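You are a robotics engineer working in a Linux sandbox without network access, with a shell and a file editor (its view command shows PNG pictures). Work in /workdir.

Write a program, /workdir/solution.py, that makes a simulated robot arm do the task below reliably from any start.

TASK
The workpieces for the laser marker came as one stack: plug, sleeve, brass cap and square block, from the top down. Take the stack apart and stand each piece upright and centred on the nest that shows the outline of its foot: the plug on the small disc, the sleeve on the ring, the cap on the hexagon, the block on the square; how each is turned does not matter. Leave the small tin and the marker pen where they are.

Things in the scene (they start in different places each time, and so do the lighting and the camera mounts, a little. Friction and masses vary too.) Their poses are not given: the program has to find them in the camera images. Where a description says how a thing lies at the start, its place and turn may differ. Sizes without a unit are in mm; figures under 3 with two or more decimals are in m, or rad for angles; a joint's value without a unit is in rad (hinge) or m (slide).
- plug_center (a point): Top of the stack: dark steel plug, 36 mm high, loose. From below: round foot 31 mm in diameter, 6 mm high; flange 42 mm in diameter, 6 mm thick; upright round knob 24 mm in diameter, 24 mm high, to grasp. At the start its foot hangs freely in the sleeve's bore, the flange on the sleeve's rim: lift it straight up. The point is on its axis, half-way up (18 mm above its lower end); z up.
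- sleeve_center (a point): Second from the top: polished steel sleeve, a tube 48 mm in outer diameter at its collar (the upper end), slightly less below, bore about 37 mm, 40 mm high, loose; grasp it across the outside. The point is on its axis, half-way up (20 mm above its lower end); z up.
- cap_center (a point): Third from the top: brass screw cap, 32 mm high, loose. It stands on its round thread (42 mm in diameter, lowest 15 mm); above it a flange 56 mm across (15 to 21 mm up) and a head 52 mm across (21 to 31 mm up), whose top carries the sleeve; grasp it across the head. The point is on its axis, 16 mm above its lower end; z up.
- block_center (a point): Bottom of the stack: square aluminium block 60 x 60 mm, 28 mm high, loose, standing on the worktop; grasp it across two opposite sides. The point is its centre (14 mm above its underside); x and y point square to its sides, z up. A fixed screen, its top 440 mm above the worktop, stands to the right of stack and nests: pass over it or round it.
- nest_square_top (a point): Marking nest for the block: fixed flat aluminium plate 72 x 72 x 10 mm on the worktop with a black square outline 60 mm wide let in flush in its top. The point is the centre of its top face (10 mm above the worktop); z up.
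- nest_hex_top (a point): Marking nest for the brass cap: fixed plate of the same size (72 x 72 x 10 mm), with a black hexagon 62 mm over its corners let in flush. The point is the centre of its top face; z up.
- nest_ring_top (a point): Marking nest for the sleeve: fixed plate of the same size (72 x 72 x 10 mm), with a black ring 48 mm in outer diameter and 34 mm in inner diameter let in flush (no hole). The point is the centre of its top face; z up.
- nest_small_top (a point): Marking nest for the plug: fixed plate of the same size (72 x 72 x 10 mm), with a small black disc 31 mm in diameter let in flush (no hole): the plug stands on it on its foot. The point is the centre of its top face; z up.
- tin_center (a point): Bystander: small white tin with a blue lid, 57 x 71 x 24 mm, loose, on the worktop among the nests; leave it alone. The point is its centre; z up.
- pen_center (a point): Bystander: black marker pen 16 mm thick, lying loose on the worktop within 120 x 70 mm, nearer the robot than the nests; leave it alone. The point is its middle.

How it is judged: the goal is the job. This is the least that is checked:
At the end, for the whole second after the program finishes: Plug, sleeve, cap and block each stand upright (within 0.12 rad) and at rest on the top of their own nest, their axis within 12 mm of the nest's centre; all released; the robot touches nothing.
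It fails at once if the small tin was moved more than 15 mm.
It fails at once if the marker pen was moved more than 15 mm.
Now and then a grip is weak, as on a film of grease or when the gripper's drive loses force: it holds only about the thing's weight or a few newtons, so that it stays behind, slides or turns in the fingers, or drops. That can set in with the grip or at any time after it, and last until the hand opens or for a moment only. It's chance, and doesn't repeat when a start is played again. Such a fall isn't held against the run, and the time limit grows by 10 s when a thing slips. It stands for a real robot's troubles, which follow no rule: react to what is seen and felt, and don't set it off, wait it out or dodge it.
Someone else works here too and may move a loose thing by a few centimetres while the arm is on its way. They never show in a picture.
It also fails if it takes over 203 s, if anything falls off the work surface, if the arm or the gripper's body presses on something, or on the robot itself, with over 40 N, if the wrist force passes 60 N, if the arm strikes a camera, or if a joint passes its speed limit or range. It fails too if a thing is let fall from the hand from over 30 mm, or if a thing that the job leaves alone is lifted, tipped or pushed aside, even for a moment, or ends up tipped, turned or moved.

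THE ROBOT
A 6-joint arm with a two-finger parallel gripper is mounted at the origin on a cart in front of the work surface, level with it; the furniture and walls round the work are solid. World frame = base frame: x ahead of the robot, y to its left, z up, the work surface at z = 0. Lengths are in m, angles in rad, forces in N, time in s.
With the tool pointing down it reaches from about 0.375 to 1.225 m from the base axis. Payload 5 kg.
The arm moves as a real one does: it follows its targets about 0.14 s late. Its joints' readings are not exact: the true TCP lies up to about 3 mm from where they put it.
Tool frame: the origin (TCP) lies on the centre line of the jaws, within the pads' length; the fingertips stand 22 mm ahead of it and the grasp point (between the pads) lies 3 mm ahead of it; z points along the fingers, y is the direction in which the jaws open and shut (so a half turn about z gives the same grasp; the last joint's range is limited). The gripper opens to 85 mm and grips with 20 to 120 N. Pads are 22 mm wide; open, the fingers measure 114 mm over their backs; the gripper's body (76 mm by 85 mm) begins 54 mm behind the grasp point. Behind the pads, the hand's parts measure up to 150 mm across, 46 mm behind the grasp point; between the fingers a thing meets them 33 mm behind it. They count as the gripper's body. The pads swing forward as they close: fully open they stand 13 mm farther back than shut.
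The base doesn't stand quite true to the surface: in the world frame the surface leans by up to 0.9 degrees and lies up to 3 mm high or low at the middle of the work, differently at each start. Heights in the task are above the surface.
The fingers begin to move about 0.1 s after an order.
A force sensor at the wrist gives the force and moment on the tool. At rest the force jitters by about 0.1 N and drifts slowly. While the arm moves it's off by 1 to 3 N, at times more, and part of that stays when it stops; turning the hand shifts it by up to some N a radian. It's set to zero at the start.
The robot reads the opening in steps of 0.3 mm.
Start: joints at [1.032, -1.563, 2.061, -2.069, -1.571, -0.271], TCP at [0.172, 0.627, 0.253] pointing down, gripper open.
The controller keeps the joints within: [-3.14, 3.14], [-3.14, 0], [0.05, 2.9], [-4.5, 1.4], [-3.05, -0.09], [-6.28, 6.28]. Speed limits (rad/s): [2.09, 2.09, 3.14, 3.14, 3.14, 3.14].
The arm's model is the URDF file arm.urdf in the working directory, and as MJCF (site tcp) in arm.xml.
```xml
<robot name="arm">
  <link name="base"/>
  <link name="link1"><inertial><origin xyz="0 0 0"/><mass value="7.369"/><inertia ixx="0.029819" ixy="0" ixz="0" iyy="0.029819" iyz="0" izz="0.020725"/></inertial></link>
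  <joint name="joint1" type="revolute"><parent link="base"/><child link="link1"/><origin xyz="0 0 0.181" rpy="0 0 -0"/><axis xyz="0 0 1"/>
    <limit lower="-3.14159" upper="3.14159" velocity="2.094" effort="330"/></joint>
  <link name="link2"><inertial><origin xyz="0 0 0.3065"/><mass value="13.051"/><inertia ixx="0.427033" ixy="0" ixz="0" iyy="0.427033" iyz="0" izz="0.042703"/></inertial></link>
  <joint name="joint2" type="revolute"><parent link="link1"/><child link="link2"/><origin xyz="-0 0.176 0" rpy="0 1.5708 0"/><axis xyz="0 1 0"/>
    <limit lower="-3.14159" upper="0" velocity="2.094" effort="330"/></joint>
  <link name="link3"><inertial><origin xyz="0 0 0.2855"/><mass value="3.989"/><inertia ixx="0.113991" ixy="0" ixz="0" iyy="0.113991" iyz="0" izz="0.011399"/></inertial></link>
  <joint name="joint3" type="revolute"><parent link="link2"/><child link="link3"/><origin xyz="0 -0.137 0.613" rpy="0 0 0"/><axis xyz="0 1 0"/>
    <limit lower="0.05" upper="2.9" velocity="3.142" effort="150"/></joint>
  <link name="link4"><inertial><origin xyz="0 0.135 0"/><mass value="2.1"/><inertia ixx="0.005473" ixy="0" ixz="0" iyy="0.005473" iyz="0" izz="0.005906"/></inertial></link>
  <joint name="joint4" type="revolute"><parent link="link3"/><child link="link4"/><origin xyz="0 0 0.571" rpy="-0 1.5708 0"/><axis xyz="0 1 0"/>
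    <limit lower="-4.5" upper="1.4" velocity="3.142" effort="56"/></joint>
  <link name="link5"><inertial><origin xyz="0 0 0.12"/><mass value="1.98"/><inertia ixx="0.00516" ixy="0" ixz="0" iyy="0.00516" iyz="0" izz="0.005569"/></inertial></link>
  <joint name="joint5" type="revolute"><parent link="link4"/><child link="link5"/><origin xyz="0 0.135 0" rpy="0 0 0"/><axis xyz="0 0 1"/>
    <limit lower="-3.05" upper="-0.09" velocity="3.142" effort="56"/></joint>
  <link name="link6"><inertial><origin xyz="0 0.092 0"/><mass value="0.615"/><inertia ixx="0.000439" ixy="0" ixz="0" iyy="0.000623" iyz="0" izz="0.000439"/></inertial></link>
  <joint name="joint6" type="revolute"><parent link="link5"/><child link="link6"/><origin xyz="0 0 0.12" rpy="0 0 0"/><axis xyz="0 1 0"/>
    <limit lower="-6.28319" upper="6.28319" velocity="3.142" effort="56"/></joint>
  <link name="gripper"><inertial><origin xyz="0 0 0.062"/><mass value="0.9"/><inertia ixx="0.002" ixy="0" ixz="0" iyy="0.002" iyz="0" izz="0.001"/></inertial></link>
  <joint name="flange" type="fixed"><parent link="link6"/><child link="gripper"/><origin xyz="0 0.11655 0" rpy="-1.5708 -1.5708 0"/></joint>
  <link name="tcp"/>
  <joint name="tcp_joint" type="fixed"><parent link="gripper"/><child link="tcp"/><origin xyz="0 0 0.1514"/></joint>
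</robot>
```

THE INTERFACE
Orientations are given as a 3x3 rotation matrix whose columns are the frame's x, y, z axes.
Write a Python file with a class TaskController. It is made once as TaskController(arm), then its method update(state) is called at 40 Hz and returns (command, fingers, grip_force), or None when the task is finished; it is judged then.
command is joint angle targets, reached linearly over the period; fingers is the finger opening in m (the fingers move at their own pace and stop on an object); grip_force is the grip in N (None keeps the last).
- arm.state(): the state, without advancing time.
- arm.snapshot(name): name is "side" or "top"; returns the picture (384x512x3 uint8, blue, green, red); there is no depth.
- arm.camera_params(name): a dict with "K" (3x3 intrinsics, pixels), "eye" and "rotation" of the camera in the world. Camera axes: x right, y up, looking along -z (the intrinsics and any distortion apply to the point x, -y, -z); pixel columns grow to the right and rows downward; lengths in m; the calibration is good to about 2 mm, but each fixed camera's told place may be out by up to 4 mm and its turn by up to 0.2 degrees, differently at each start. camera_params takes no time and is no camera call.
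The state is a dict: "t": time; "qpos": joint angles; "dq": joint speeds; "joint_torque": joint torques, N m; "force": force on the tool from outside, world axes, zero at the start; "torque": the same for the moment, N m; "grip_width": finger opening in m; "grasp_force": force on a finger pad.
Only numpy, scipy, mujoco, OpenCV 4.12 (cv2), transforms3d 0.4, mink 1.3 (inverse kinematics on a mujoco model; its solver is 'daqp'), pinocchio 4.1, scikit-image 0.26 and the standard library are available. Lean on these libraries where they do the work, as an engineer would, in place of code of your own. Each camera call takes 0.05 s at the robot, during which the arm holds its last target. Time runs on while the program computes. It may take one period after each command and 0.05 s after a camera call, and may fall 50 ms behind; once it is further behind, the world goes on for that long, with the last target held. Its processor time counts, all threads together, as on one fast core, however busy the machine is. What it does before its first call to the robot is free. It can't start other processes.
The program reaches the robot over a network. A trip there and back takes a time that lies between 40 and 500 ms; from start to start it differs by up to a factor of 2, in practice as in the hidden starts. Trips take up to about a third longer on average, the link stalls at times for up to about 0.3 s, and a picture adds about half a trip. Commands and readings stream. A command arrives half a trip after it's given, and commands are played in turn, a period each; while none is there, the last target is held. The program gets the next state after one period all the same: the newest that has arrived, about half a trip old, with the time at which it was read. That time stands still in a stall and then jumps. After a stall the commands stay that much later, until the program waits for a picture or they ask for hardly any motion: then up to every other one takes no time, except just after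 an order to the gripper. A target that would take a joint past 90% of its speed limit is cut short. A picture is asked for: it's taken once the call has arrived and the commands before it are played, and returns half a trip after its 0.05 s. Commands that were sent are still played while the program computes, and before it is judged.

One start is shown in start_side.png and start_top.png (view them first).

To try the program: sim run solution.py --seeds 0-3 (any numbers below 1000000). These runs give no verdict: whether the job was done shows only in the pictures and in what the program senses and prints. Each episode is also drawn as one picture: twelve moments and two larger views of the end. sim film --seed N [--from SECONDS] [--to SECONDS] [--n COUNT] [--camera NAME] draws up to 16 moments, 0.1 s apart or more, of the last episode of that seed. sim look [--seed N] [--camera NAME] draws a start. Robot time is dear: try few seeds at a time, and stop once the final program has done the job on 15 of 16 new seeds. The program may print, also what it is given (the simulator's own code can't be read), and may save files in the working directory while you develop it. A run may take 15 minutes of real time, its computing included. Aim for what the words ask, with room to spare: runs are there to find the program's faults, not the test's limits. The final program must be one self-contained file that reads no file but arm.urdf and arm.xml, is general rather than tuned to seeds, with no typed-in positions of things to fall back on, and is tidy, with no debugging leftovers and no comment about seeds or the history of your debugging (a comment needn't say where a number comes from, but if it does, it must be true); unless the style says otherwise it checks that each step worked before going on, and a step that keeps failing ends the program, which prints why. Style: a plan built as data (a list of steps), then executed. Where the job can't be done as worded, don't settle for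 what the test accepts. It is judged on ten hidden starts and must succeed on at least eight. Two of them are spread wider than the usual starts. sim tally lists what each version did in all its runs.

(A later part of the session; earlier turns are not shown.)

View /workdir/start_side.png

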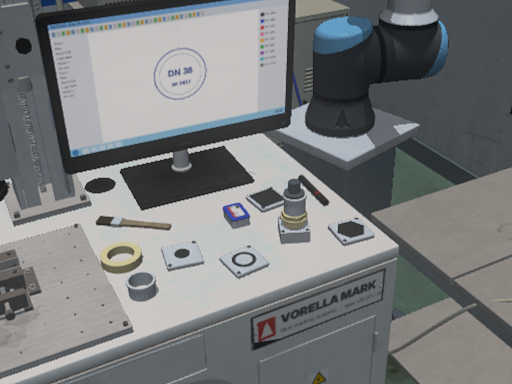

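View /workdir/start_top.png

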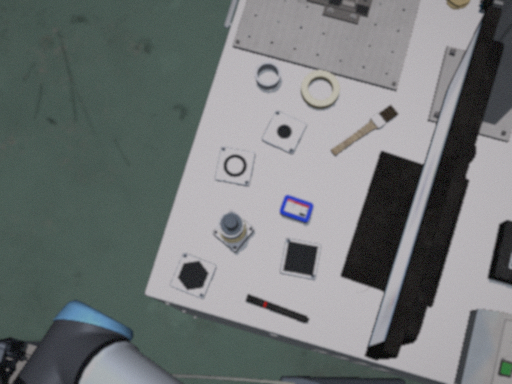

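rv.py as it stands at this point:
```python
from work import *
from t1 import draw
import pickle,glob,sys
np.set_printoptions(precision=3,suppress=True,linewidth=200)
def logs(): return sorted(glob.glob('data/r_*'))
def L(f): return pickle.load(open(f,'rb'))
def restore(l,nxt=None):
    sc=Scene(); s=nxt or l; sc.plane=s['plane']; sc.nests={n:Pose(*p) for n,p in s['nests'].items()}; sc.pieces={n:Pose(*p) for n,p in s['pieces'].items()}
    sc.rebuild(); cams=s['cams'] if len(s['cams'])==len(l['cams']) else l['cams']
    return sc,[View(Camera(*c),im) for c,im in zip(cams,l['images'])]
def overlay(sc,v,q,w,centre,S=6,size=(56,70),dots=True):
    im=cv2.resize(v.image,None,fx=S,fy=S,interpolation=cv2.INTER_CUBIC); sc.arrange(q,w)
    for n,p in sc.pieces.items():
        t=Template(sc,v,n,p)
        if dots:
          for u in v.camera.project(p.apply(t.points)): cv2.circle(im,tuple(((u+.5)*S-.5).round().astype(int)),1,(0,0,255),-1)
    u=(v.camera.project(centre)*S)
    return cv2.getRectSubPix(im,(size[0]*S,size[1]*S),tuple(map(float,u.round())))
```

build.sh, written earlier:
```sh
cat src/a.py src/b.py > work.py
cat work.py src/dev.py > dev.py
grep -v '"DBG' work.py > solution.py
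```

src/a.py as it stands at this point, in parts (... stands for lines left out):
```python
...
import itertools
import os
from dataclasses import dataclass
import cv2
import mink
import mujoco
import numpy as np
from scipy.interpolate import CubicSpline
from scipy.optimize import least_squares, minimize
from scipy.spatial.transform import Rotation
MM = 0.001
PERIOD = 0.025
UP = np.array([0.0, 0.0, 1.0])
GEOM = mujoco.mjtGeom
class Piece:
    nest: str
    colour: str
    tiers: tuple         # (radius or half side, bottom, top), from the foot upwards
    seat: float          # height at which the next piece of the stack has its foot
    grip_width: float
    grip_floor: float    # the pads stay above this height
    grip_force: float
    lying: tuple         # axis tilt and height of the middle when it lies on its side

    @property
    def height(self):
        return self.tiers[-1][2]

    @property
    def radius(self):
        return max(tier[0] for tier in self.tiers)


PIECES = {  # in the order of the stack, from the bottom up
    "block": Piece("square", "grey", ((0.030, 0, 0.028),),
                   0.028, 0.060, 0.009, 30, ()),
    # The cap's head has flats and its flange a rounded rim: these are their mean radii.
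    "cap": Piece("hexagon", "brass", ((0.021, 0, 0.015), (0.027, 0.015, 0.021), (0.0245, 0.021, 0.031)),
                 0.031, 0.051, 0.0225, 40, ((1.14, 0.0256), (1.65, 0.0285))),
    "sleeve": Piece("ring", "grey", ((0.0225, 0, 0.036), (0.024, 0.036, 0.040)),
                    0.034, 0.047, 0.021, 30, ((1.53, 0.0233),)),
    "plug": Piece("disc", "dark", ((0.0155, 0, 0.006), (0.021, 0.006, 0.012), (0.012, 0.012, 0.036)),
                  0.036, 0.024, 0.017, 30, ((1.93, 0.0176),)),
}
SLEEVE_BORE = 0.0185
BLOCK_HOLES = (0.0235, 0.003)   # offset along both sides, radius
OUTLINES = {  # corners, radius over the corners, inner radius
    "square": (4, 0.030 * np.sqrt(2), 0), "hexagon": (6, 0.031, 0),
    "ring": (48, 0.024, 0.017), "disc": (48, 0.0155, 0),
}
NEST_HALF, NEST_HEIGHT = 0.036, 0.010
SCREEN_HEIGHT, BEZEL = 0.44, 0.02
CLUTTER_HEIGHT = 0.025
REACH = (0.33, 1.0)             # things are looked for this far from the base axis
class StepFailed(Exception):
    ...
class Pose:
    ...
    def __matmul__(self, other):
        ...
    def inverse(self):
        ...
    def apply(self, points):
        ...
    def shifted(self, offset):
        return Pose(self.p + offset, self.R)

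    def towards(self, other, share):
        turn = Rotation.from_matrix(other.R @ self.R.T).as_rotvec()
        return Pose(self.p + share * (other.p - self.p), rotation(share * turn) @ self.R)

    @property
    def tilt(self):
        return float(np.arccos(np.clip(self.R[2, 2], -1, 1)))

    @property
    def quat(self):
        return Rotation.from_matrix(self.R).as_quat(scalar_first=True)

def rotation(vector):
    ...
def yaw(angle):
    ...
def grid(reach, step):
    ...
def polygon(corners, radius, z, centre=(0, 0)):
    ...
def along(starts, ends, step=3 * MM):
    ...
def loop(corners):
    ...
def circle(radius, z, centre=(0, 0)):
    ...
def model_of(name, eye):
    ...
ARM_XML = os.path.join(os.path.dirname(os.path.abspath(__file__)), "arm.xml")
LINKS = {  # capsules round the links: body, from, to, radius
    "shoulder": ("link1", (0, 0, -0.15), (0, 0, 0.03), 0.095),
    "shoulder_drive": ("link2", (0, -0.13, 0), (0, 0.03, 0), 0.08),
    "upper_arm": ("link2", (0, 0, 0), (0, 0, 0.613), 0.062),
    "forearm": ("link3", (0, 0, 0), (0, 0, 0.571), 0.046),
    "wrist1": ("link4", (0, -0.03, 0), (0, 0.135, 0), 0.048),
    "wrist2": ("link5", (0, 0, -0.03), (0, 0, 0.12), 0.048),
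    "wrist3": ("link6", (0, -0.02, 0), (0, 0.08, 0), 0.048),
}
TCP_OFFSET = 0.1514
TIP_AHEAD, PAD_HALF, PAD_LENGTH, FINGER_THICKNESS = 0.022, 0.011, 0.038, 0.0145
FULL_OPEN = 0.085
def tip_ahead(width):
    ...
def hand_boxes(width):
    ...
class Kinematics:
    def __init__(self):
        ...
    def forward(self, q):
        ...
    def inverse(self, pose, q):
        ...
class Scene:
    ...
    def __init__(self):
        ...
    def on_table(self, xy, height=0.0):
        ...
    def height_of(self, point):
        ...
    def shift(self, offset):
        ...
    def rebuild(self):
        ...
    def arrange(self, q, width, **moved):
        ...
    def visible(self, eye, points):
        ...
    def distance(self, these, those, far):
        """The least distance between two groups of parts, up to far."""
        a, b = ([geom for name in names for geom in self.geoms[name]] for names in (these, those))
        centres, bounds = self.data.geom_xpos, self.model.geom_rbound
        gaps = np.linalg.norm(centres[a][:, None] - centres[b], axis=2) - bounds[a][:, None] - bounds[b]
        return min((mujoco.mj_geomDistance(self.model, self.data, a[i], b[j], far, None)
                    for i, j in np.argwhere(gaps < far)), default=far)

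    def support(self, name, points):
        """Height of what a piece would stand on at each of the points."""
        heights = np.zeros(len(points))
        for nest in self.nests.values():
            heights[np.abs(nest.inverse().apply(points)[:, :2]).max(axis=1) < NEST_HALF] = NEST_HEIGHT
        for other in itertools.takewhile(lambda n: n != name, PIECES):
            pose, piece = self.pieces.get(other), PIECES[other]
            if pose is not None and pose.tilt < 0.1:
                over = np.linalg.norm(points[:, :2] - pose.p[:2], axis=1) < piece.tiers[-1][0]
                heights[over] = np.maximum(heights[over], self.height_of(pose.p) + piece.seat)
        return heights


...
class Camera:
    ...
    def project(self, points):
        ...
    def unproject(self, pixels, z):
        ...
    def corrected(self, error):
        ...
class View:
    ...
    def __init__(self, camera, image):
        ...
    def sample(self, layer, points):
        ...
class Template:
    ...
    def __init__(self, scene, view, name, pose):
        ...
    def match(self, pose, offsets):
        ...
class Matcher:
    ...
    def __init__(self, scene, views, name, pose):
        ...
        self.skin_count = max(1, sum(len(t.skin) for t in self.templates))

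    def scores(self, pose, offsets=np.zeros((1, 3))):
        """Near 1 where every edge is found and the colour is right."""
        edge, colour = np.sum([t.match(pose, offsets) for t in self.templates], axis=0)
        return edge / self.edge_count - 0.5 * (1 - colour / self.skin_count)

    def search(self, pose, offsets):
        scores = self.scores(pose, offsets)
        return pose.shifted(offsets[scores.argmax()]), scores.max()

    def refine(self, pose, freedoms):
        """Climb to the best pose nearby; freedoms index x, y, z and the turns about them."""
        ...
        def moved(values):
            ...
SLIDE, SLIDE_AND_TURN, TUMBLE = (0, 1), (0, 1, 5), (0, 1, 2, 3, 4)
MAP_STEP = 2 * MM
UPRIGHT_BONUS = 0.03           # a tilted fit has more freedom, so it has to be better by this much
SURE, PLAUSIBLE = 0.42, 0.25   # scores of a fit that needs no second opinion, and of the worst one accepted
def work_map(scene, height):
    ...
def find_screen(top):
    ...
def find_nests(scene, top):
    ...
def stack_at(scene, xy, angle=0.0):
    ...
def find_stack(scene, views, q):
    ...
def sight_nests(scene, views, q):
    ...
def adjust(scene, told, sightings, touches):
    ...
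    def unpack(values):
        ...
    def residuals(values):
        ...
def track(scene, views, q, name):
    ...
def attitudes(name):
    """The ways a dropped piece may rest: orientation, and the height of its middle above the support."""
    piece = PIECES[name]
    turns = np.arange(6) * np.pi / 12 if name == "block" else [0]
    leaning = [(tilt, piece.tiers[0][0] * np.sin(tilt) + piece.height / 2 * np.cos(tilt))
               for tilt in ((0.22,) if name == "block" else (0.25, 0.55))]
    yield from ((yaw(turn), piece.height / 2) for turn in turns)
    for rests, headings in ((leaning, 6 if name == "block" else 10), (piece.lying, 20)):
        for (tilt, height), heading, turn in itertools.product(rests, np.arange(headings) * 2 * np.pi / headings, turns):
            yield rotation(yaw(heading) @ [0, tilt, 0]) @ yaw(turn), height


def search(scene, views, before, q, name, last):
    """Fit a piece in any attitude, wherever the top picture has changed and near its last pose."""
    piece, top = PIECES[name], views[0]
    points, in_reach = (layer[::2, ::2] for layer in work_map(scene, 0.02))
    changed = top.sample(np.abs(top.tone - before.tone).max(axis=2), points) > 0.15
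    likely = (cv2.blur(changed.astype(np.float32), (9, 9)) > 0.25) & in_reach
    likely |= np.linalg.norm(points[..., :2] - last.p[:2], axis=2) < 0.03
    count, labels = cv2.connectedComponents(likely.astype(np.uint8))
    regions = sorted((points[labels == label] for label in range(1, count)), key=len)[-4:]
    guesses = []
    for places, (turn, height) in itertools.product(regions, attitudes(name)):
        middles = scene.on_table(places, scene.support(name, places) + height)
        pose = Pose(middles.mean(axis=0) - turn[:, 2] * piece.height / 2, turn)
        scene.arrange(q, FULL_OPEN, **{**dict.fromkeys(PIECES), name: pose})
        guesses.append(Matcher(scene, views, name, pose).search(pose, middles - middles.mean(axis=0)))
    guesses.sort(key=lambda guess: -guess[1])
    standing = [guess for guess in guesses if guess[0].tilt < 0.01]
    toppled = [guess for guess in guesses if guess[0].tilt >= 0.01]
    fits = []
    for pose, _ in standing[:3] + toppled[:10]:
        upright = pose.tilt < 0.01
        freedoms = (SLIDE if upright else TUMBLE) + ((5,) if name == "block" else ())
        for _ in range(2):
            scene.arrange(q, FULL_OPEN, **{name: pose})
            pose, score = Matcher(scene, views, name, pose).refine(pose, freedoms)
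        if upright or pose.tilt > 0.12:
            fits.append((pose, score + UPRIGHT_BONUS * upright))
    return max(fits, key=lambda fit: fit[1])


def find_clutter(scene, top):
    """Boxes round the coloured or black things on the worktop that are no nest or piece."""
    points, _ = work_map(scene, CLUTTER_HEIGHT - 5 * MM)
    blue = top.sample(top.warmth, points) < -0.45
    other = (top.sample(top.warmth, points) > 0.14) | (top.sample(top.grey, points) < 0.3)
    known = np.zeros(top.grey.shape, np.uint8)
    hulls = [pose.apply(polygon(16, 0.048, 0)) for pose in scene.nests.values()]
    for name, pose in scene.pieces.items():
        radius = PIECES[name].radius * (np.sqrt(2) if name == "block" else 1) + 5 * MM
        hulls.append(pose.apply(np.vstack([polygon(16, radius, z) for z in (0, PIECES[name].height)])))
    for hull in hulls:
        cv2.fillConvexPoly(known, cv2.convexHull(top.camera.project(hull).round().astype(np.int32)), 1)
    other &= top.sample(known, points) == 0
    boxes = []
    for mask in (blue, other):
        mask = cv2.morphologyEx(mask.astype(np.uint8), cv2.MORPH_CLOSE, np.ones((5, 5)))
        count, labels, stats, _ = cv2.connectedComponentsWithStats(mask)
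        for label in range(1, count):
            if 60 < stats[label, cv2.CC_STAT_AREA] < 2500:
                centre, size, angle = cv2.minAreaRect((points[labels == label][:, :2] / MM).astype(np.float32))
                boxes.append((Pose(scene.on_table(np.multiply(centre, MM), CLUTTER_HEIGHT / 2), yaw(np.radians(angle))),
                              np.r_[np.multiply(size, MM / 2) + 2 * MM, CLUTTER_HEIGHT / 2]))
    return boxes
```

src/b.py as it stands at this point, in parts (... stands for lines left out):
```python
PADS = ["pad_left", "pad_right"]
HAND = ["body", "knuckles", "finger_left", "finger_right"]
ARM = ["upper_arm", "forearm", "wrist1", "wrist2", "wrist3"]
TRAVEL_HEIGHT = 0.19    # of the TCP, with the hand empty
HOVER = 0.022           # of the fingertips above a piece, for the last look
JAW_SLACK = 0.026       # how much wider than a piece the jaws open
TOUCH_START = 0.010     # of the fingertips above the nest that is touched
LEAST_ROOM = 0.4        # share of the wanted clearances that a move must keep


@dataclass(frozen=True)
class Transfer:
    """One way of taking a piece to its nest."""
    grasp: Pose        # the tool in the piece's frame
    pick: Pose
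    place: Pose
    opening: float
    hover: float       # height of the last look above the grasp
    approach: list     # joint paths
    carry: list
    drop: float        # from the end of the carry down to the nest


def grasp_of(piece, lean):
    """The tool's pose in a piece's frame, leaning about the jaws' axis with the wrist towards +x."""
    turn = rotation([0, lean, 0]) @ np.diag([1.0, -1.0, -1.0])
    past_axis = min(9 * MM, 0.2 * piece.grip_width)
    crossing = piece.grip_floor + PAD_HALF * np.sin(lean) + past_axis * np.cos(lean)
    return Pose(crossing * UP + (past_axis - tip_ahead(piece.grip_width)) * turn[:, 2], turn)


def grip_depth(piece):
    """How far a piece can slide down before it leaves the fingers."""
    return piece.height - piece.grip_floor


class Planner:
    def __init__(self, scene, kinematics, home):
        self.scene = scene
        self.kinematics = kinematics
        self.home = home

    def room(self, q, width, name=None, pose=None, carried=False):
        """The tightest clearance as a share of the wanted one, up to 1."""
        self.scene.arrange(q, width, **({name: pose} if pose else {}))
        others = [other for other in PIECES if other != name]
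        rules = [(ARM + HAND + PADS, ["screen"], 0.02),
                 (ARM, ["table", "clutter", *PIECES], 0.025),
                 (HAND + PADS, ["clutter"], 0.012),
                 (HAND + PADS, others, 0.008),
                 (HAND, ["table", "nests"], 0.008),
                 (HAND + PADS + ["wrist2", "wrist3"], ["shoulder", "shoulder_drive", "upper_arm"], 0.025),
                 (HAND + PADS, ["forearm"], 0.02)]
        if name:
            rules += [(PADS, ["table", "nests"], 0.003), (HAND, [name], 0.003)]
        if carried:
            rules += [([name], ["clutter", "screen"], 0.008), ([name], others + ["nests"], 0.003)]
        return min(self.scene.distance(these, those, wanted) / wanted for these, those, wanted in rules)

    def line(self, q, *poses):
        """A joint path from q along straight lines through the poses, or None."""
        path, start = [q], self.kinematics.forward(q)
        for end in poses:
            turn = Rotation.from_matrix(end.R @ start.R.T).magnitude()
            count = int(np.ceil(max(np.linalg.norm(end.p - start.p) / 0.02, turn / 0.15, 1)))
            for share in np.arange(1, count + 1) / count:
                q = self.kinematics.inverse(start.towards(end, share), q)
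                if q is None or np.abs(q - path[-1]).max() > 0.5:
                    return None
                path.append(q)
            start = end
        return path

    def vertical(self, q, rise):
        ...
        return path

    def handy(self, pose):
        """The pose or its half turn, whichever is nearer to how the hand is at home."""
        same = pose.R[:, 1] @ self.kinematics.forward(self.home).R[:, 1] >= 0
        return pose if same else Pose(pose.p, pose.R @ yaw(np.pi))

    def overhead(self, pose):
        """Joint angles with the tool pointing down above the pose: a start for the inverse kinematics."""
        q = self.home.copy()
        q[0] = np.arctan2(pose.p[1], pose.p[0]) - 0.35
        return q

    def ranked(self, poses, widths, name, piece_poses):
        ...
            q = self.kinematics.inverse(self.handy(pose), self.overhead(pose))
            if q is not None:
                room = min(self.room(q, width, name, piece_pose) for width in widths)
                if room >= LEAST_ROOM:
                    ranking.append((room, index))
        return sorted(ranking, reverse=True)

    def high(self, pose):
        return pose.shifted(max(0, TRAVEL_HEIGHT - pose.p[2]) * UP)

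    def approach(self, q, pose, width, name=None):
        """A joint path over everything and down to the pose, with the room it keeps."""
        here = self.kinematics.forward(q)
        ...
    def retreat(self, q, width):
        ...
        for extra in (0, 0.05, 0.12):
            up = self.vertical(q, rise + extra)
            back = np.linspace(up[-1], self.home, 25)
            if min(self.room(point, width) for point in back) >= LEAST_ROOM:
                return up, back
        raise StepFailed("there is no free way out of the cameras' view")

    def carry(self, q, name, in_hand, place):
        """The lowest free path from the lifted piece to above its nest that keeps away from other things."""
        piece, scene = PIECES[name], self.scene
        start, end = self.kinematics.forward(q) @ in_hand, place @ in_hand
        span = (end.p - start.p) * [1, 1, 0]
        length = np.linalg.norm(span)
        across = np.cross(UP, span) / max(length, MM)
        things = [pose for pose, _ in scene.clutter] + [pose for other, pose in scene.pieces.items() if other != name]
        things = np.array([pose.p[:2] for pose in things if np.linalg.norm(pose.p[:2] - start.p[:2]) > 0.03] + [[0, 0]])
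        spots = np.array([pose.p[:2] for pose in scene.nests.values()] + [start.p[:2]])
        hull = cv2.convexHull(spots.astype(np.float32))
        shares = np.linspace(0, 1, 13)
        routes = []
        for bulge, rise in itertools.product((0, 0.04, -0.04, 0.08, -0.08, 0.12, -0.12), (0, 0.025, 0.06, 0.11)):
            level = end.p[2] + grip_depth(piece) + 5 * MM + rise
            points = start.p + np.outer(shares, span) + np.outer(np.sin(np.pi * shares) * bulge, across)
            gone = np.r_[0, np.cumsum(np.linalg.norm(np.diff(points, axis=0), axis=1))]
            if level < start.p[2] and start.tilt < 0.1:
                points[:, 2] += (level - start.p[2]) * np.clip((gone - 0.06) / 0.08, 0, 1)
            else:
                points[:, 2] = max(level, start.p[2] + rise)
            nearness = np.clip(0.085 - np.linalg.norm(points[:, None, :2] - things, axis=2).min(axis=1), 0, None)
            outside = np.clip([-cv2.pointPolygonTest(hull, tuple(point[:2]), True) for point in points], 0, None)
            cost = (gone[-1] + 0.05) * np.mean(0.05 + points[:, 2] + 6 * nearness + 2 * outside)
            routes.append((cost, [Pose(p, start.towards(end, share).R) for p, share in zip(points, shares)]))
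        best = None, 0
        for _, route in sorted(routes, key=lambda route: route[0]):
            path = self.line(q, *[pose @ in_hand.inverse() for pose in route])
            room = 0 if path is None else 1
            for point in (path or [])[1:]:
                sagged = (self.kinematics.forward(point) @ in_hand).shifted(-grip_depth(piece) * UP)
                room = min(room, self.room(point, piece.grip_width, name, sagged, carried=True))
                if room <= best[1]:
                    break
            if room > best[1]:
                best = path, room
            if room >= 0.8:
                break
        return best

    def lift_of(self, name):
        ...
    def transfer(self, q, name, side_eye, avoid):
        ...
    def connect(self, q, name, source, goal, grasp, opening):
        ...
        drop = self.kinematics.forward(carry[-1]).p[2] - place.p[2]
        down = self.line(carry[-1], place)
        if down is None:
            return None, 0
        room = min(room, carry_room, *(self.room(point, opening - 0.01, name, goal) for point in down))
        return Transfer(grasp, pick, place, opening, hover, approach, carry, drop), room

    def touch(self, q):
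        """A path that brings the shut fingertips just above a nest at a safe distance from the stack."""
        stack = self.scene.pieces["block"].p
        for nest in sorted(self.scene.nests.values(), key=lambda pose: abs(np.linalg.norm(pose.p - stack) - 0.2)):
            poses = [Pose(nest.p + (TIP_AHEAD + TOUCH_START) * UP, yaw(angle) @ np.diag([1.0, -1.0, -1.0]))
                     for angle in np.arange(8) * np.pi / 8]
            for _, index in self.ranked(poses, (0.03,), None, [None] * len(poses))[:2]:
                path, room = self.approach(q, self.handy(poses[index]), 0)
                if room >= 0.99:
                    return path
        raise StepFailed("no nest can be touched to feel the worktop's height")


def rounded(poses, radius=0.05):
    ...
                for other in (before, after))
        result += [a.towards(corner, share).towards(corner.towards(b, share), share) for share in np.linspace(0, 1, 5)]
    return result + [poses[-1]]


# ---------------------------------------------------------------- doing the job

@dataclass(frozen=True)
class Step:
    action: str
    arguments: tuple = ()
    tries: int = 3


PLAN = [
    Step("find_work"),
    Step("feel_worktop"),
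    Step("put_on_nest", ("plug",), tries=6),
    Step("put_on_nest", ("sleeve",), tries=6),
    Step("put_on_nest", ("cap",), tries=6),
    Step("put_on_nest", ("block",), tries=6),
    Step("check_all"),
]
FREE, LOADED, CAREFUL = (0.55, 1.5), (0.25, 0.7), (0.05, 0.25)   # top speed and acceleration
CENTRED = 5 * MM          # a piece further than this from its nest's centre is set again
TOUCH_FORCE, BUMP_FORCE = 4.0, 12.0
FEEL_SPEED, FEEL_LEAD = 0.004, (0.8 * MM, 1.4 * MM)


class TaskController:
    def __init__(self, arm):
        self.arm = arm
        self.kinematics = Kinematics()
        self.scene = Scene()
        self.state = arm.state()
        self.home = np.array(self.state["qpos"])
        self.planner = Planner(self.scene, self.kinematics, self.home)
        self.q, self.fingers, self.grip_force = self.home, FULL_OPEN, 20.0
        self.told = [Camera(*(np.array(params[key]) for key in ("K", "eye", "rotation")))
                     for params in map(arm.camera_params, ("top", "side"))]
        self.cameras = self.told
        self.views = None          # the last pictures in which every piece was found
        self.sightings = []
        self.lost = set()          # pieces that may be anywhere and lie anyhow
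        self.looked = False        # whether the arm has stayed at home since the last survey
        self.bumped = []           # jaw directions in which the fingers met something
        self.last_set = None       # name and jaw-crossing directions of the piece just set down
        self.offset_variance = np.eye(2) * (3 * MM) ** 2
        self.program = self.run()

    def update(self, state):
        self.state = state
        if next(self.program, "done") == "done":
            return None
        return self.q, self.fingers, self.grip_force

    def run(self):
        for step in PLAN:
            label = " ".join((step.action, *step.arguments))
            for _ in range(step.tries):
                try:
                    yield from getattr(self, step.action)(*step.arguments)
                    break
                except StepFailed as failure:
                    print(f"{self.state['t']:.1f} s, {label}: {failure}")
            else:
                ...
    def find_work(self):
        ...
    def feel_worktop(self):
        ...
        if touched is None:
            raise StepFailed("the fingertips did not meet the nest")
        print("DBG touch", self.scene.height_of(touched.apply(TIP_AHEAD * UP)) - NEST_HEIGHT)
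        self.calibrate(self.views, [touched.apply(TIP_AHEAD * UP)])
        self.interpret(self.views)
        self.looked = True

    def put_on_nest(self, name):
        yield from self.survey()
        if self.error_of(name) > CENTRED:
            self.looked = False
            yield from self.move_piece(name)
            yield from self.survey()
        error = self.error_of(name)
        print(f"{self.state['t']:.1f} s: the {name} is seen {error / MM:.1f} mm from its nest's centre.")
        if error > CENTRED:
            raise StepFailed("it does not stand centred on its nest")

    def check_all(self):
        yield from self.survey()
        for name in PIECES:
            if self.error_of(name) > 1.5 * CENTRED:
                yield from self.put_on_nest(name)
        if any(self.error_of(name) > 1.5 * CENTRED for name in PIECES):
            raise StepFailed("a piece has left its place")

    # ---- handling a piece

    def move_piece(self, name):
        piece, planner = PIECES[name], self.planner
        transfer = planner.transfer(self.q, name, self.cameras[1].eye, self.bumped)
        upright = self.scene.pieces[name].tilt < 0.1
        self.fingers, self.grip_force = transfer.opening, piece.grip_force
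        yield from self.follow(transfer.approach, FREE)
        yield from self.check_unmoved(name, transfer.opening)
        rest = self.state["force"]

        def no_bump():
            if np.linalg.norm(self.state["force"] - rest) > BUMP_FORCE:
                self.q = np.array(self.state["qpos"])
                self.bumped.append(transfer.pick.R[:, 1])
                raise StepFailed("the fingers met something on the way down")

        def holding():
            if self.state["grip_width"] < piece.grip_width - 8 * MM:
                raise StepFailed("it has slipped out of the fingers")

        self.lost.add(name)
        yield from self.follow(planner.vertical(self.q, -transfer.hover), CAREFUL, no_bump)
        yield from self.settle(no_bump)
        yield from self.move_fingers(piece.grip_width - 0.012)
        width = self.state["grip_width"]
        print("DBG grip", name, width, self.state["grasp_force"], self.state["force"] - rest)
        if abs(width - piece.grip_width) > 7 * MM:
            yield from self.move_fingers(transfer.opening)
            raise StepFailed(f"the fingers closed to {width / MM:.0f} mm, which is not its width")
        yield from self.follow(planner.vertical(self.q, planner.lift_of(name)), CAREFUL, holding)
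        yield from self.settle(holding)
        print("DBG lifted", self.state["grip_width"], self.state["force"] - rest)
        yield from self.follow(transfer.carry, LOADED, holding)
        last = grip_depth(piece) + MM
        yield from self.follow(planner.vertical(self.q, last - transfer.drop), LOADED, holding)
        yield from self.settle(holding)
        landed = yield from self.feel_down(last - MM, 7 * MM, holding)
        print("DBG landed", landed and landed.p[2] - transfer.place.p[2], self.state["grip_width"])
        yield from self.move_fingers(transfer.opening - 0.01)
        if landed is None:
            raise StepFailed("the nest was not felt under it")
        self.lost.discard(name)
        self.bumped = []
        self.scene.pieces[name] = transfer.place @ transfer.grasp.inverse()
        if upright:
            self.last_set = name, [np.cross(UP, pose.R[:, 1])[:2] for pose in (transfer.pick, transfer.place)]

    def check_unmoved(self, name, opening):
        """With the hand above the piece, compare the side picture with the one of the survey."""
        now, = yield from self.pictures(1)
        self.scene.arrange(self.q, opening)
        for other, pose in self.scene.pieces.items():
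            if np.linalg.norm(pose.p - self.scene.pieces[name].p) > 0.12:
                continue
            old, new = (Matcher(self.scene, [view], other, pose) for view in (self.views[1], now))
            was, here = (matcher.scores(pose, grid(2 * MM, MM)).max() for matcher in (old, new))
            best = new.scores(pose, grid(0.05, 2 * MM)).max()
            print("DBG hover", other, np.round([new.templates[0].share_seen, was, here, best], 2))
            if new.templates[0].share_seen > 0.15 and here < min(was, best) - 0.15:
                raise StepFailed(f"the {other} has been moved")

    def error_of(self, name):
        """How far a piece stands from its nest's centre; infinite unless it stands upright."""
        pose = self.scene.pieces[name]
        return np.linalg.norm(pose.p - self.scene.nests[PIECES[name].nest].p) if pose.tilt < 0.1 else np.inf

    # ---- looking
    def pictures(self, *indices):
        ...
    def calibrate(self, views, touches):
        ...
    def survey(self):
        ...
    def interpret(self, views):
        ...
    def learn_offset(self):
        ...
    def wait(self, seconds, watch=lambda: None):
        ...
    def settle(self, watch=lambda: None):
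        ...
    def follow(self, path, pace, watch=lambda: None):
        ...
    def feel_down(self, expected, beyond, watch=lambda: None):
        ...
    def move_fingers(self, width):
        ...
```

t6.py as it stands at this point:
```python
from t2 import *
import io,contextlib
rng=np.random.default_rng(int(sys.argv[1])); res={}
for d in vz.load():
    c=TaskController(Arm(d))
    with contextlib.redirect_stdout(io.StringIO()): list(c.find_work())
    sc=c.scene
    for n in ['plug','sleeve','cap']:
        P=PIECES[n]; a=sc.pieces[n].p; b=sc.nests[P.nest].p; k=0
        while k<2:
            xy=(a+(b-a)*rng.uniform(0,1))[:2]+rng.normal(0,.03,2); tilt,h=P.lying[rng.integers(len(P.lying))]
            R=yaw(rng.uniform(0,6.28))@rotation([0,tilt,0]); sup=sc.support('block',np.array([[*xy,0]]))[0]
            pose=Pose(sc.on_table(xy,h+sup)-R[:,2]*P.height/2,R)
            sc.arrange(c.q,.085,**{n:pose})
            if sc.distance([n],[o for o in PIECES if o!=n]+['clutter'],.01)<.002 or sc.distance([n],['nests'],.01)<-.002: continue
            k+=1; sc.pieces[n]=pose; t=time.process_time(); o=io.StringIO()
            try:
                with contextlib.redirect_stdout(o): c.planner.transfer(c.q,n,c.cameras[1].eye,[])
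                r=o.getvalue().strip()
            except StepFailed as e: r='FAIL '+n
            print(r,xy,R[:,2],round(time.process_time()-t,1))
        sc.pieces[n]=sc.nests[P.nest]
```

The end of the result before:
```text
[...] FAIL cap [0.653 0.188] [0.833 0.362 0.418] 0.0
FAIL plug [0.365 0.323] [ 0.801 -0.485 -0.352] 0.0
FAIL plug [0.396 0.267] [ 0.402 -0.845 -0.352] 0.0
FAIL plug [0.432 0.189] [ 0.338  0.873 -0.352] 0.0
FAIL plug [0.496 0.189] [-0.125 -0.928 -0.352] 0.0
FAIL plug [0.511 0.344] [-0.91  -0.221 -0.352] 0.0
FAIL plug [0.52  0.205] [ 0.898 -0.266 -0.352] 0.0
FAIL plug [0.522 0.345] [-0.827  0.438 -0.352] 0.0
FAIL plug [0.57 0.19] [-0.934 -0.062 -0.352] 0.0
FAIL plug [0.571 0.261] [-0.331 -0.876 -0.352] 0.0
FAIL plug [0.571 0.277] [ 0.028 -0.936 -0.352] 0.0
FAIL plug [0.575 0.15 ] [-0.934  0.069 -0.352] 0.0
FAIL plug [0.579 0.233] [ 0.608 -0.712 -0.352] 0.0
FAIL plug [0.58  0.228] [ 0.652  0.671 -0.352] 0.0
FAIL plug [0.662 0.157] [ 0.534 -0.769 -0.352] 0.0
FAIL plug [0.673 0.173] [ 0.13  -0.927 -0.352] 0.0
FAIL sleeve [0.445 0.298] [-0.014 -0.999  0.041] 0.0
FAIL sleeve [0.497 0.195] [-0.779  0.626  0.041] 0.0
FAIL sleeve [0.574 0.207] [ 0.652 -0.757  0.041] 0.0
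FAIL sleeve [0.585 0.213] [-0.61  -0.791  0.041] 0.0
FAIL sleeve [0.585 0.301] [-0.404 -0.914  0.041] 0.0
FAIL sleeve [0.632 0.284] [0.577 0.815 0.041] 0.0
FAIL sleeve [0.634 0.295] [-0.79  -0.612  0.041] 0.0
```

```bash
cd /workdir; python - <<'E'
s=open('src/a.py').read()
s=s.replace("    lying: tuple         # axis tilt and height of the middle when it lies on its side\n","    lying: tuple         # tilts of its axis at which it can lie on its side\n")
s=s.replace("((1.14, 0.0256), (1.65, 0.0285))","(1.14, 1.65)").replace("((1.53, 0.0233),)","(1.53,)").replace("((1.93, 0.0176),)","(1.93,)")
s=s.replace('''        return max(tier[0] for tier in self.tiers)
''','''        return max(tier[0] for tier in self.tiers)

    def middle_height(self, tilt):
        """How high its middle is when it touches the ground at this tilt."""
        return max(radius * np.sin(tilt) + (self.height / 2 - z) * np.cos(tilt)
                   for radius, *ends in self.tiers for z in ends)
''')
a=s.index("    leaning = ["); b=s.index("def search(")
s=s[:a]+'''    leaning = ((0.22,), 6) if name == "block" else ((0.25, 0.55), 10)
    yield from (yaw(turn) for turn in turns)
    for tilts, count in (leaning, (piece.lying, 20)):
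        for tilt, heading, turn in itertools.product(tilts, np.arange(count) * 2 * np.pi / count, turns):
            yield rotation(yaw(heading) @ [0, tilt, 0]) @ yaw(turn)


'''+s[b:]
s=s.replace('''"""The ways a dropped piece may rest: orientation, and the height of its middle above the support."""
    piece = PIECES[name]''','''"""The orientations in which a dropped piece may rest: upright, leaning on an edge or lying."""
    piece = PIECES[name]''')
s=s.replace('''    for places, (turn, height) in itertools.product(regions, attitudes(name)):
''','''    for places, turn in itertools.product(regions, attitudes(name)):
        height = piece.middle_height(np.arccos(np.clip(turn[2, 2], -1, 1)))
''')
s=s.replace('''    def support(self''','''    def inside_work(self, points):
        """How far the points lie inside the area spanned by the nests and the block."""
        corners = [pose.p[:2] for pose in [*self.nests.values(), self.pieces["block"]]]
        hull = cv2.convexHull(np.float32(corners))
        return np.array([cv2.pointPolygonTest(hull, tuple(point[:2]), True) for point in points])

    def support(self''')
open('src/a.py','w').write(s)

s=open('src/b.py').read()
a=s.index("@dataclass(frozen=True)\nclass Transfer"); b=s.index("def grip_depth")
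s=s[:a]+'''@dataclass(frozen=True)
class Grasp:
    tool: Pose         # in the piece's frame
    width: float

    @property
    def opening(self):
        return min(FULL_OPEN, self.width + JAW_SLACK)

    @property
    def release(self):
        return self.opening - 0.01


@dataclass(frozen=True)
class Transfer:
    """One way of moving a piece."""
    grasp: Grasp
    source: Pose
    goal: Pose
    hover: float       # height of the last look above the grasp
    approach: list     # joint paths
    carry: list
    drop: float        # from the end of the carry down to the goal


def grasp_at(height, width, lean):
    """The pads cross the piece's axis at a height; the tool leans about the jaws' axis, the wrist towards +x."""
    turn = rotation([0, lean, 0]) @ np.diag([1.0, -1.0, -1.0])
    return Grasp(Pose(height * UP + (past_axis(width) - tip_ahead(width)) * turn[:, 2], turn), width)


def past_axis(width):
    return min(9 * MM, 0.2 * width)


def top_grasp(piece, lean):
    """A grasp on the upper part, with which the piece can be stood down."""
    height = piece.grip_floor + PAD_HALF * np.sin(lean) + past_axis(piece.grip_width) * np.cos(lean)
    return grasp_at(height, piece.grip_width, lean)


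def waist_grasp(piece, lean):
    """A grasp on the widest part of a lying piece, from either end."""
    radius, bottom, top = max(piece.tiers)
    return grasp_at(np.clip((bottom + top) / 2, 0.012, piece.height - 0.012), 2 * radius, lean)


def toppled(heading, tilt):
    """The orientation of a round piece whose top points along the heading, with its y axis level."""
    return yaw(heading) @ rotation([0, tilt, 0])


'''+s[b:]
a=s.index("    def carry(self"); b=s.index("    def touch(self")
s=s[:a]+'''    def routes(self, name, start, end):
        """Ways for a piece through the air, best first: low, short and not over anything it could fall on."""
        scene = self.scene
        span = (end.p - start.p) * [1, 1, 0]
        across = np.cross(UP, span) / max(np.linalg.norm(span), 0.05)
        things = [pose for pose, _ in scene.clutter] + [pose for other, pose in scene.pieces.items() if other != name]
        things = np.array([pose.p[:2] for pose in things if np.linalg.norm(pose.p[:2] - start.p[:2]) > 0.03] + [[0, 0]])
        shares = np.linspace(0, 1, 13)
        turns = [start.towards(end, share).R for share in shares]
        routes = []
        for bulge, rise in itertools.product((0, 0.04, -0.04, 0.08, -0.08, 0.12, -0.12), (0, 0.025, 0.06, 0.11)):
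            level = end.p[2] + grip_depth(PIECES[name]) + 5 * MM + rise
            points = start.p + np.outer(shares, span) + np.outer(np.sin(np.pi * shares) * bulge, across)
            gone = np.r_[0, np.cumsum(np.linalg.norm(np.diff(points, axis=0), axis=1))]
            if level < start.p[2] and start.tilt < 0.1:
                points[:, 2] += (level - start.p[2]) * np.clip((gone - 0.06) / 0.08, 0, 1)
            else:
                points[:, 2] = max(level, start.p[2] + rise)
            nearness = np.clip(0.085 - np.linalg.norm(points[:, None, :2] - things, axis=2).min(axis=1), 0, None)
            outside = np.clip(-scene.inside_work(points), 0, None)
            cost = (gone[-1] + 0.05) * np.mean(0.05 + points[:, 2] + 6 * nearness + 2 * outside)
            routes.append((cost, [Pose(*pose) for pose in zip(points, turns)]))
        return [route for _, route in sorted(routes, key=lambda route: route[0])]

    def carry(self, q, name, grasp, goal):
        """A joint path for the lifted piece to above its goal, with the room it keeps even if the piece sags."""
        in_hand, best = grasp.tool.inverse(), (None, LEAST_ROOM)
        for route in self.routes(name, self.kinematics.forward(q) @ in_hand, goal):
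            path, room = [q], 1
            for pose in route:
                part = self.line(path[-1], pose @ grasp.tool)
                sagged = pose.shifted(-grip_depth(PIECES[name]) * UP)
                room = min(room, self.room(part[-1], grasp.width, name, sagged, carried=True)) if part else 0
                if room <= best[1]:
                    break
                path += part[1:]
            else:
                best = path, room
            if best[1] >= ENOUGH_ROOM:
                break
        return best if best[0] else (None, 0)

    def lift_of(self, name):
        """A lift that frees the piece even if it slides to the fingertips meanwhile."""
        piece = PIECES[name]
        if self.scene.pieces[name].tilt > 0.1:
            return 0.04
        sunk = piece.tiers[0][2] if name == "plug" else 0
        return grip_depth(piece) + sunk + 5 * MM

    def sources(self, name, rolls=(0,)):
        """The piece's pose, turned about its axis in every way in which the jaws can take it."""
        pose = self.scene.pieces[name]
        if name == "block":
            turns = [pose.R @ yaw(angle) for angle in HEADINGS[::4]]
        elif pose.tilt > 0.1:
            level = toppled(np.arctan2(pose.R[1, 2], pose.R[0, 2]), pose.tilt)
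            turns = [level @ yaw(roll + half) for roll in rolls for half in (0, np.pi)]
        else:
            turns = [yaw(angle) for angle in HEADINGS]
        return [Pose(pose.p, turn) for turn in turns]

    def to_nest(self, q, name, side_eye, avoid):
        """A transfer that stands the piece on its nest, or None."""
        piece, nest = PIECES[name], self.scene.nests[PIECES[name].nest]
        self.scene.arrange(q, FULL_OPEN, **{name: nest})
        if self.scene.distance([name], [other for other in PIECES if other != name] + ["clutter"], MM) < MM:
            raise StepFailed("something is in the way on its nest")
        leans = RIGHTING_LEANS if self.scene.pieces[name].tilt > 0.9 else LEANS
        return self.choose(q, name, [top_grasp(piece, lean) for lean in leans], self.sources(name),
                           [Pose(nest.p, nest.R @ yaw(angle)) for angle in HEADINGS], side_eye, avoid)

    def to_open_ground(self, q, name, side_eye, avoid):
        """A transfer that lays a lying piece where and how it can be stood up from, or None."""
        piece, scene, tilt = PIECES[name], self.scene, self.scene.pieces[name].tilt
        centres = np.array([pose.p for pose in scene.nests.values()])
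        spots = centres.mean(axis=0) + grid(0.25, 0.015)
        spots = spots[(scene.inside_work(spots) > 0)
                      & (np.linalg.norm(spots[:, None, :2] - centres[:, :2], axis=2).min(axis=1) > 0.075)]
        spots = np.vstack([scene.on_table(spots), centres])
        things = [pose.p for pose, _ in scene.clutter] + [pose.p for other, pose in scene.pieces.items() if other != name]
        openness = np.linalg.norm(spots[:, None, :2] - np.array(things)[:, :2], axis=2).min(axis=1)
        from_screen = scene.screen[0].inverse().apply(spots)[:, 1]
        rest = min(piece.lying, key=lambda lying: abs(lying - tilt))
        righting, goals, used = top_grasp(piece, 1.1), [], []
        for index in np.argsort(-np.minimum(openness, 0.12) - 0.3 * from_screen):
            if len(used) < 5 and openness[index] > 0.07 and all(np.linalg.norm(spots[index] - s) > 0.05 for s in used):
                used.append(spots[index])
                poses = [Pose(spots[index] + piece.middle_height(tilt) * UP - turn[:, 2] * piece.height / 2, turn)
                         for turn in (toppled(heading, tilt) @ yaw(np.pi) for heading in HEADINGS[::2])]
                settled = [Pose(pose.p, toppled(heading, rest) @ yaw(np.pi)) for pose, heading in zip(poses, HEADINGS[::2])]
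                goals += [poses[i] for room, i in self.ranked(name, righting, settled) if room >= ENOUGH_ROOM]
        grasps = [waist_grasp(piece, tilt + lean) for lean in (0, 0.3, -0.3, 0.55, -0.55, 0.8)]
        for roll in (0, 0.3, -0.3):
            transfer = self.choose(q, name, grasps, self.sources(name, (roll,))[1:],
                                   [Pose(goal.p, goal.R @ yaw(roll)) for goal in goals], side_eye, avoid)
            if transfer:
                return transfer
        return None

    def choose(self, q, name, grasps, sources, goals, side_eye, avoid):
        """The transfer with the first grasp that has enough room, or else the roomiest, or None.

        Among equals it turns the hand least and lets the side camera see between the fingers.
        """
        sight = (side_eye - sources[0].p) / np.linalg.norm(side_eye - sources[0].p)
        best = None, LEAST_ROOM
        for grasp in grasps:
            picks, places = ([end @ grasp.tool for end in ends] for ends in (sources, goals))
            at_pick = self.ranked(name, grasp, sources)
            at_pick = [(room, i) for room, i in at_pick
                       if all(abs(picks[i].R[:, 1] @ jaws) < 0.9 for jaws in avoid)] or at_pick
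            at_place = self.ranked(name, grasp, goals, releasing=True) if at_pick else []
            pairs = [(min(a, b) - 0.03 * picks[i].angle_to(places[j]) - 0.08 * abs(picks[i].R[:, 1] @ sight),
                      min(a, b), i, j) for a, i in at_pick for b, j in at_place if min(a, b) > best[1]]
            for _, room, i, j in sorted(pairs, reverse=True)[:3]:
                if room > best[1]:
                    transfer, path_room = self.connect(q, name, grasp, sources[i], goals[j])
                    if min(room, path_room) > best[1]:
                        best = transfer, min(room, path_room)
                if best[1] >= ENOUGH_ROOM:
                    print("DBG plan", name, "lean", round(np.pi - grasp.tool.tilt, 2), "room", round(best[1], 2))
                    return best[0]
        print("DBG plan tight", name, best[0] and round(np.pi - best[0].grasp.tool.tilt, 2), best[1])
        return best[0]

    def connect(self, q, name, grasp, source, goal):
        """The transfer from the source to the goal, with the room its paths keep."""
        pick = self.handy(source @ grasp.tool)
        grasp = Grasp(source.inverse() @ pick, grasp.width)
        hover = HOVER + (grip_depth(PIECES[name]) if source.tilt < 0.1 else 0.04)
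        approach, room = self.approach(q, pick.shifted(hover * UP), grasp.opening, name)
        lifted = approach and self.kinematics.inverse(pick.shifted(self.lift_of(name) * UP), approach[-1])
        if lifted is None:
            return None, 0
        carry, carry_room = self.carry(lifted, name, grasp, goal)
        place = goal @ grasp.tool
        down = carry and self.line(carry[-1], place)
        if down is None:
            return None, 0
        room = min(room, carry_room, *(self.room(point, grasp.release, name, goal) for point in down))
        drop = self.kinematics.forward(carry[-1]).p[2] - place.p[2]
        return Transfer(grasp, source, goal, hover, approach, carry, drop), room

'''+s[b:]
a=s.index("    def overhead(self"); b=s.index("    def high(self")
s=s[:a]+'''    def room_at(self, pose, width, name=None, piece_pose=None):
        """The room with the tool at a pose; none if the arm cannot take it from above."""
        start = self.home.copy()
        start[0] = np.arctan2(pose.p[1], pose.p[0]) - 0.35
        q = self.kinematics.inverse(self.handy(pose), start) if pose.R[2, 2] < -0.3 else None
        return 0 if q is None else self.room(q, width, name, piece_pose)

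    def ranked(self, name, grasp, poses, releasing=False):
        """(room, index) of those of the piece's poses at which the grasp is possible."""
        width = grasp.release if releasing else grasp.opening
        rooms = [self.room_at(pose @ grasp.tool, width, name, pose) for pose in poses]
        return [(room, index) for index, room in enumerate(rooms) if room >= LEAST_ROOM]

'''+s[b:]
a=s.index("            poses = [Pose(nest.p + (TIP"); b=s.index('        raise StepFailed("no nest can be')
s=s[:a]+'''            for angle in HEADINGS[:8]:
                pose = Pose(nest.p + (TIP_AHEAD + TOUCH_START) * UP, yaw(angle) @ np.diag([1.0, -1.0, -1.0]))
                if self.room_at(pose.shifted(-TOUCH_START * UP), 0.03) >= ENOUGH_ROOM:
                    path, room = self.approach(q, self.handy(pose), 0)
                    if room >= ENOUGH_ROOM:
                        return path
'''+s[b:]
s=s.replace("turn = Rotation.from_matrix(end.R @ start.R.T).magnitude()\n            count = int(np.ceil(max(np.linalg.norm(end.p - start.p) / 0.02, turn / 0.15, 1)))","count = int(np.ceil(max(np.linalg.norm(end.p - start.p) / 0.02, start.angle_to(end) / 0.15, 1)))")
s=s.replace("LEAST_ROOM = 0.4        # share of the wanted clearances that a move must keep\n","""LEAST_ROOM, ENOUGH_ROOM = 0.4, 0.8   # shares of the wanted clearances
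HEADINGS = np.arange(16) * np.pi / 8
LEANS = (0, 0.15, 0.28, 0.4, 0.52, 0.65, 0.8)   # of the tool; near the screen the wrist must lean away
RIGHTING_LEANS = (0.8, 0.65, 0.95, 0.52, 1.1, 1.2)
""")
# controller
a=s.index("    def put_on_nest"); b=s.index("    def check_all")
s=s[:a]+'''    def put_on_nest(self, name):
        yield from self.survey()
        if self.error_of(name) > self.tolerance():
            query = self.q, name, self.cameras[1].eye, self.bumped
            transfer = self.planner.to_nest(*query)
            if transfer is None and self.scene.pieces[name].tilt > 0.9:
                transfer = self.planner.to_open_ground(*query)
            self.looked = False
            if transfer is None:
                raise StepFailed("there is no free way to take it to its nest")
            yield from self.move_piece(name, transfer)
            yield from self.survey()
        error = self.error_of(name)
        if error > self.tolerance():
            raise StepFailed("it is not upright yet" if np.isinf(error) else f"it is {error / MM:.0f} mm off centre")
        print(f"{self.state['t']:.1f} s: the {name} is seen {error / MM:.1f} mm from its nest's centre.")

'''+s[b:]
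s=s.replace("1.5 * CENTRED","ACCEPTABLE")
s=s.replace('''    def error_of(self''','''    def tolerance(self):
        return CENTRED if self.state["t"] < HURRY else ACCEPTABLE

    def error_of(self''')
s=s.replace("CENTRED = 5 * MM          # a piece further than this from its nest's centre is set again\n","CENTRED, ACCEPTABLE = 5 * MM, 8 * MM   # a piece further off is set again: early on, and in any case\nHURRY = 120.0                          # s, after which an acceptable piece is left as it is\n")
s=s.replace('''    def move_piece(self, name):
        piece, planner = PIECES[name], self.planner
        transfer = planner.transfer(self.q, name, self.cameras[1].eye, self.bumped)
        upright = self.scene.pieces[name].tilt < 0.1
''','''    def move_piece(self, name, transfer):
        piece, planner, grasp = PIECES[name], self.planner, transfer.grasp
        pick, place = transfer.source @ grasp.tool, transfer.goal @ grasp.tool
''')
s=s.replace("transfer.opening - 0.01","grasp.release").replace("transfer.opening","grasp.opening").replace("transfer.pick.R","pick.R").replace("transfer.place.p","place.p")
a=s.index("    def move_piece"); b=s.index("    def check_unmoved")
m=s[a:b].replace("piece.grip_width","grasp.width").replace("transfer.place @ transfer.grasp.inverse()","transfer.goal").replace("if upright:","if transfer.source.tilt < 0.1:").replace("(transfer.pick, transfer.place)","(pick, place)").replace('"the nest was not felt under it"','"no ground was felt under it"')
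s=s[:a]+m+s[b:]
a=s.index("    def check_unmoved"); b=s.index("    def tolerance")
s=s[:a]+'''    def check_unmoved(self, name, opening):
        """With the hand above the piece, make sure that the side camera still finds it there."""
        view, = yield from self.pictures(1)
        self.scene.arrange(self.q, opening)
        if has_moved(self.scene, self.views[1], view, name):
            raise StepFailed("it has been moved")

'''+s[b:]
open('src/b.py','w').write(s)
s=open('src/a.py').read()
s=s.replace('''    @property
    def tilt(self)''','''    def angle_to(self, other):
        return float(np.arccos(np.clip((np.sum(self.R * other.R) - 1) / 2, -1, 1)))

    @property
    def tilt(self)''')
s=s.replace('''def find_clutter(''','''def has_moved(scene, before, now, name):
    """Whether a piece, with those it stands on, is no longer where an earlier picture showed it."""
    offsets = grid(0.06, 1.5 * MM)
    near = np.linalg.norm(offsets, axis=1) < 5 * MM
    group = {other: pose for other, pose in scene.pieces.items()
             if np.linalg.norm((pose.p - scene.pieces[name].p)[:2]) < 0.02}
    was, scores = (np.mean([Matcher(scene, [view], other, pose).scores(pose, shifts) for other, pose in group.items()], axis=0)
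                   for view, shifts in ((before, offsets[near]), (now, offsets)))
    here, elsewhere = scores[near].max(), scores[~near].max()
    print("DBG hover", name, np.round([was.max(), here, elsewhere], 2))
    return elsewhere > here + 0.02 or here < 0.3 * was.max()


def find_clutter(''')
open('src/a.py','w').write(s)
s=open('t6.py').read()
s=s.replace("c.planner.transfer(c.q,n,c.cameras[1].eye,[])","ok=c.planner.to_nest(c.q,n,c.cameras[1].eye,[]) and 'direct' or c.planner.to_open_ground(c.q,n,c.cameras[1].eye,[]) and 'staged'").replace("r=o.getvalue().strip()","r=str(ok)+' '+o.getvalue().strip().split('\\n')[-1]")
open('t6.py','w').write(s)
E
sh build.sh
cat > t7.py <<'E'
from rv import *
import io,contextlib
rng=np.random.default_rng(0)
for f in logs():
    ls=L(f)['looks']
    for i,l in enumerate(ls):
        if len(l['images'])!=1: continue
        sc,(v,)=restore(l); prev=[p for p in ls[:i] if len(p['images'])==2][-1]; b=View(v.camera,prev['images'][1])
        tcp=Kinematics().forward(l['q']).p
        name=min(sc.pieces,key=lambda n:np.linalg.norm(sc.pieces[n].p+.05*UP-tcp))
        sc.arrange(l['q'],l['fingers']); r=has_moved(sc,b,v,name); miss=[]
        P=dict(sc.pieces)
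        for k in range(8):
            a=rng.uniform(0,6.28); m=rng.uniform(.01,.05); d=np.array([np.cos(a),np.sin(a),0])*m
            sc.pieces={n:p.shifted(d) for n,p in P.items()}; sc.arrange(l['q'],l['fingers'])
            b2=View(v.camera.corrected(np.r_[d,0,0,0]),prev['images'][1])
            with contextlib.redirect_stdout(io.StringIO()):
                if not has_moved(sc,b2,v,name): miss.append(d)
        if r or miss: print('   PROBLEM',r,miss)
E
export OMP_NUM_THREADS=1; python t6.py 0 >o1 & python t6.py 1 > o2 & python t7.py; wait; sort o1 o2
```

```text
Traceback (most recent call last):
Traceback (most recent call last):
  File "/workdir/t6.py", line 1, in <module>
    from t2 import *
  File "/workdir/t2.py", line 1, in <module>
    from work import *
  File "/workdir/work.py", line 613
    def refine(self, pose, freedoms):
                                     ^
IndentationError: unindent does not match any outer indentation level
  File "/workdir/t7.py", line 1, in <module>
    from rv import *
  File "/workdir/rv.py", line 1, in <module>
    from work import *
  File "/workdir/work.py", line 613
    def refine(self, pose, freedoms):
                                     ^
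IndentationError: unindent does not match any outer indentation level
Traceback (most recent call last):
  File "/workdir/t6.py", line 1, in <module>
    from t2 import *
  File "/workdir/t2.py", line 1, in <module>
    from work import *
  File "/workdir/work.py", line 613
    def refine(self, pose, freedoms):
                                     ^
IndentationError: unindent does not match any outer indentation level
```

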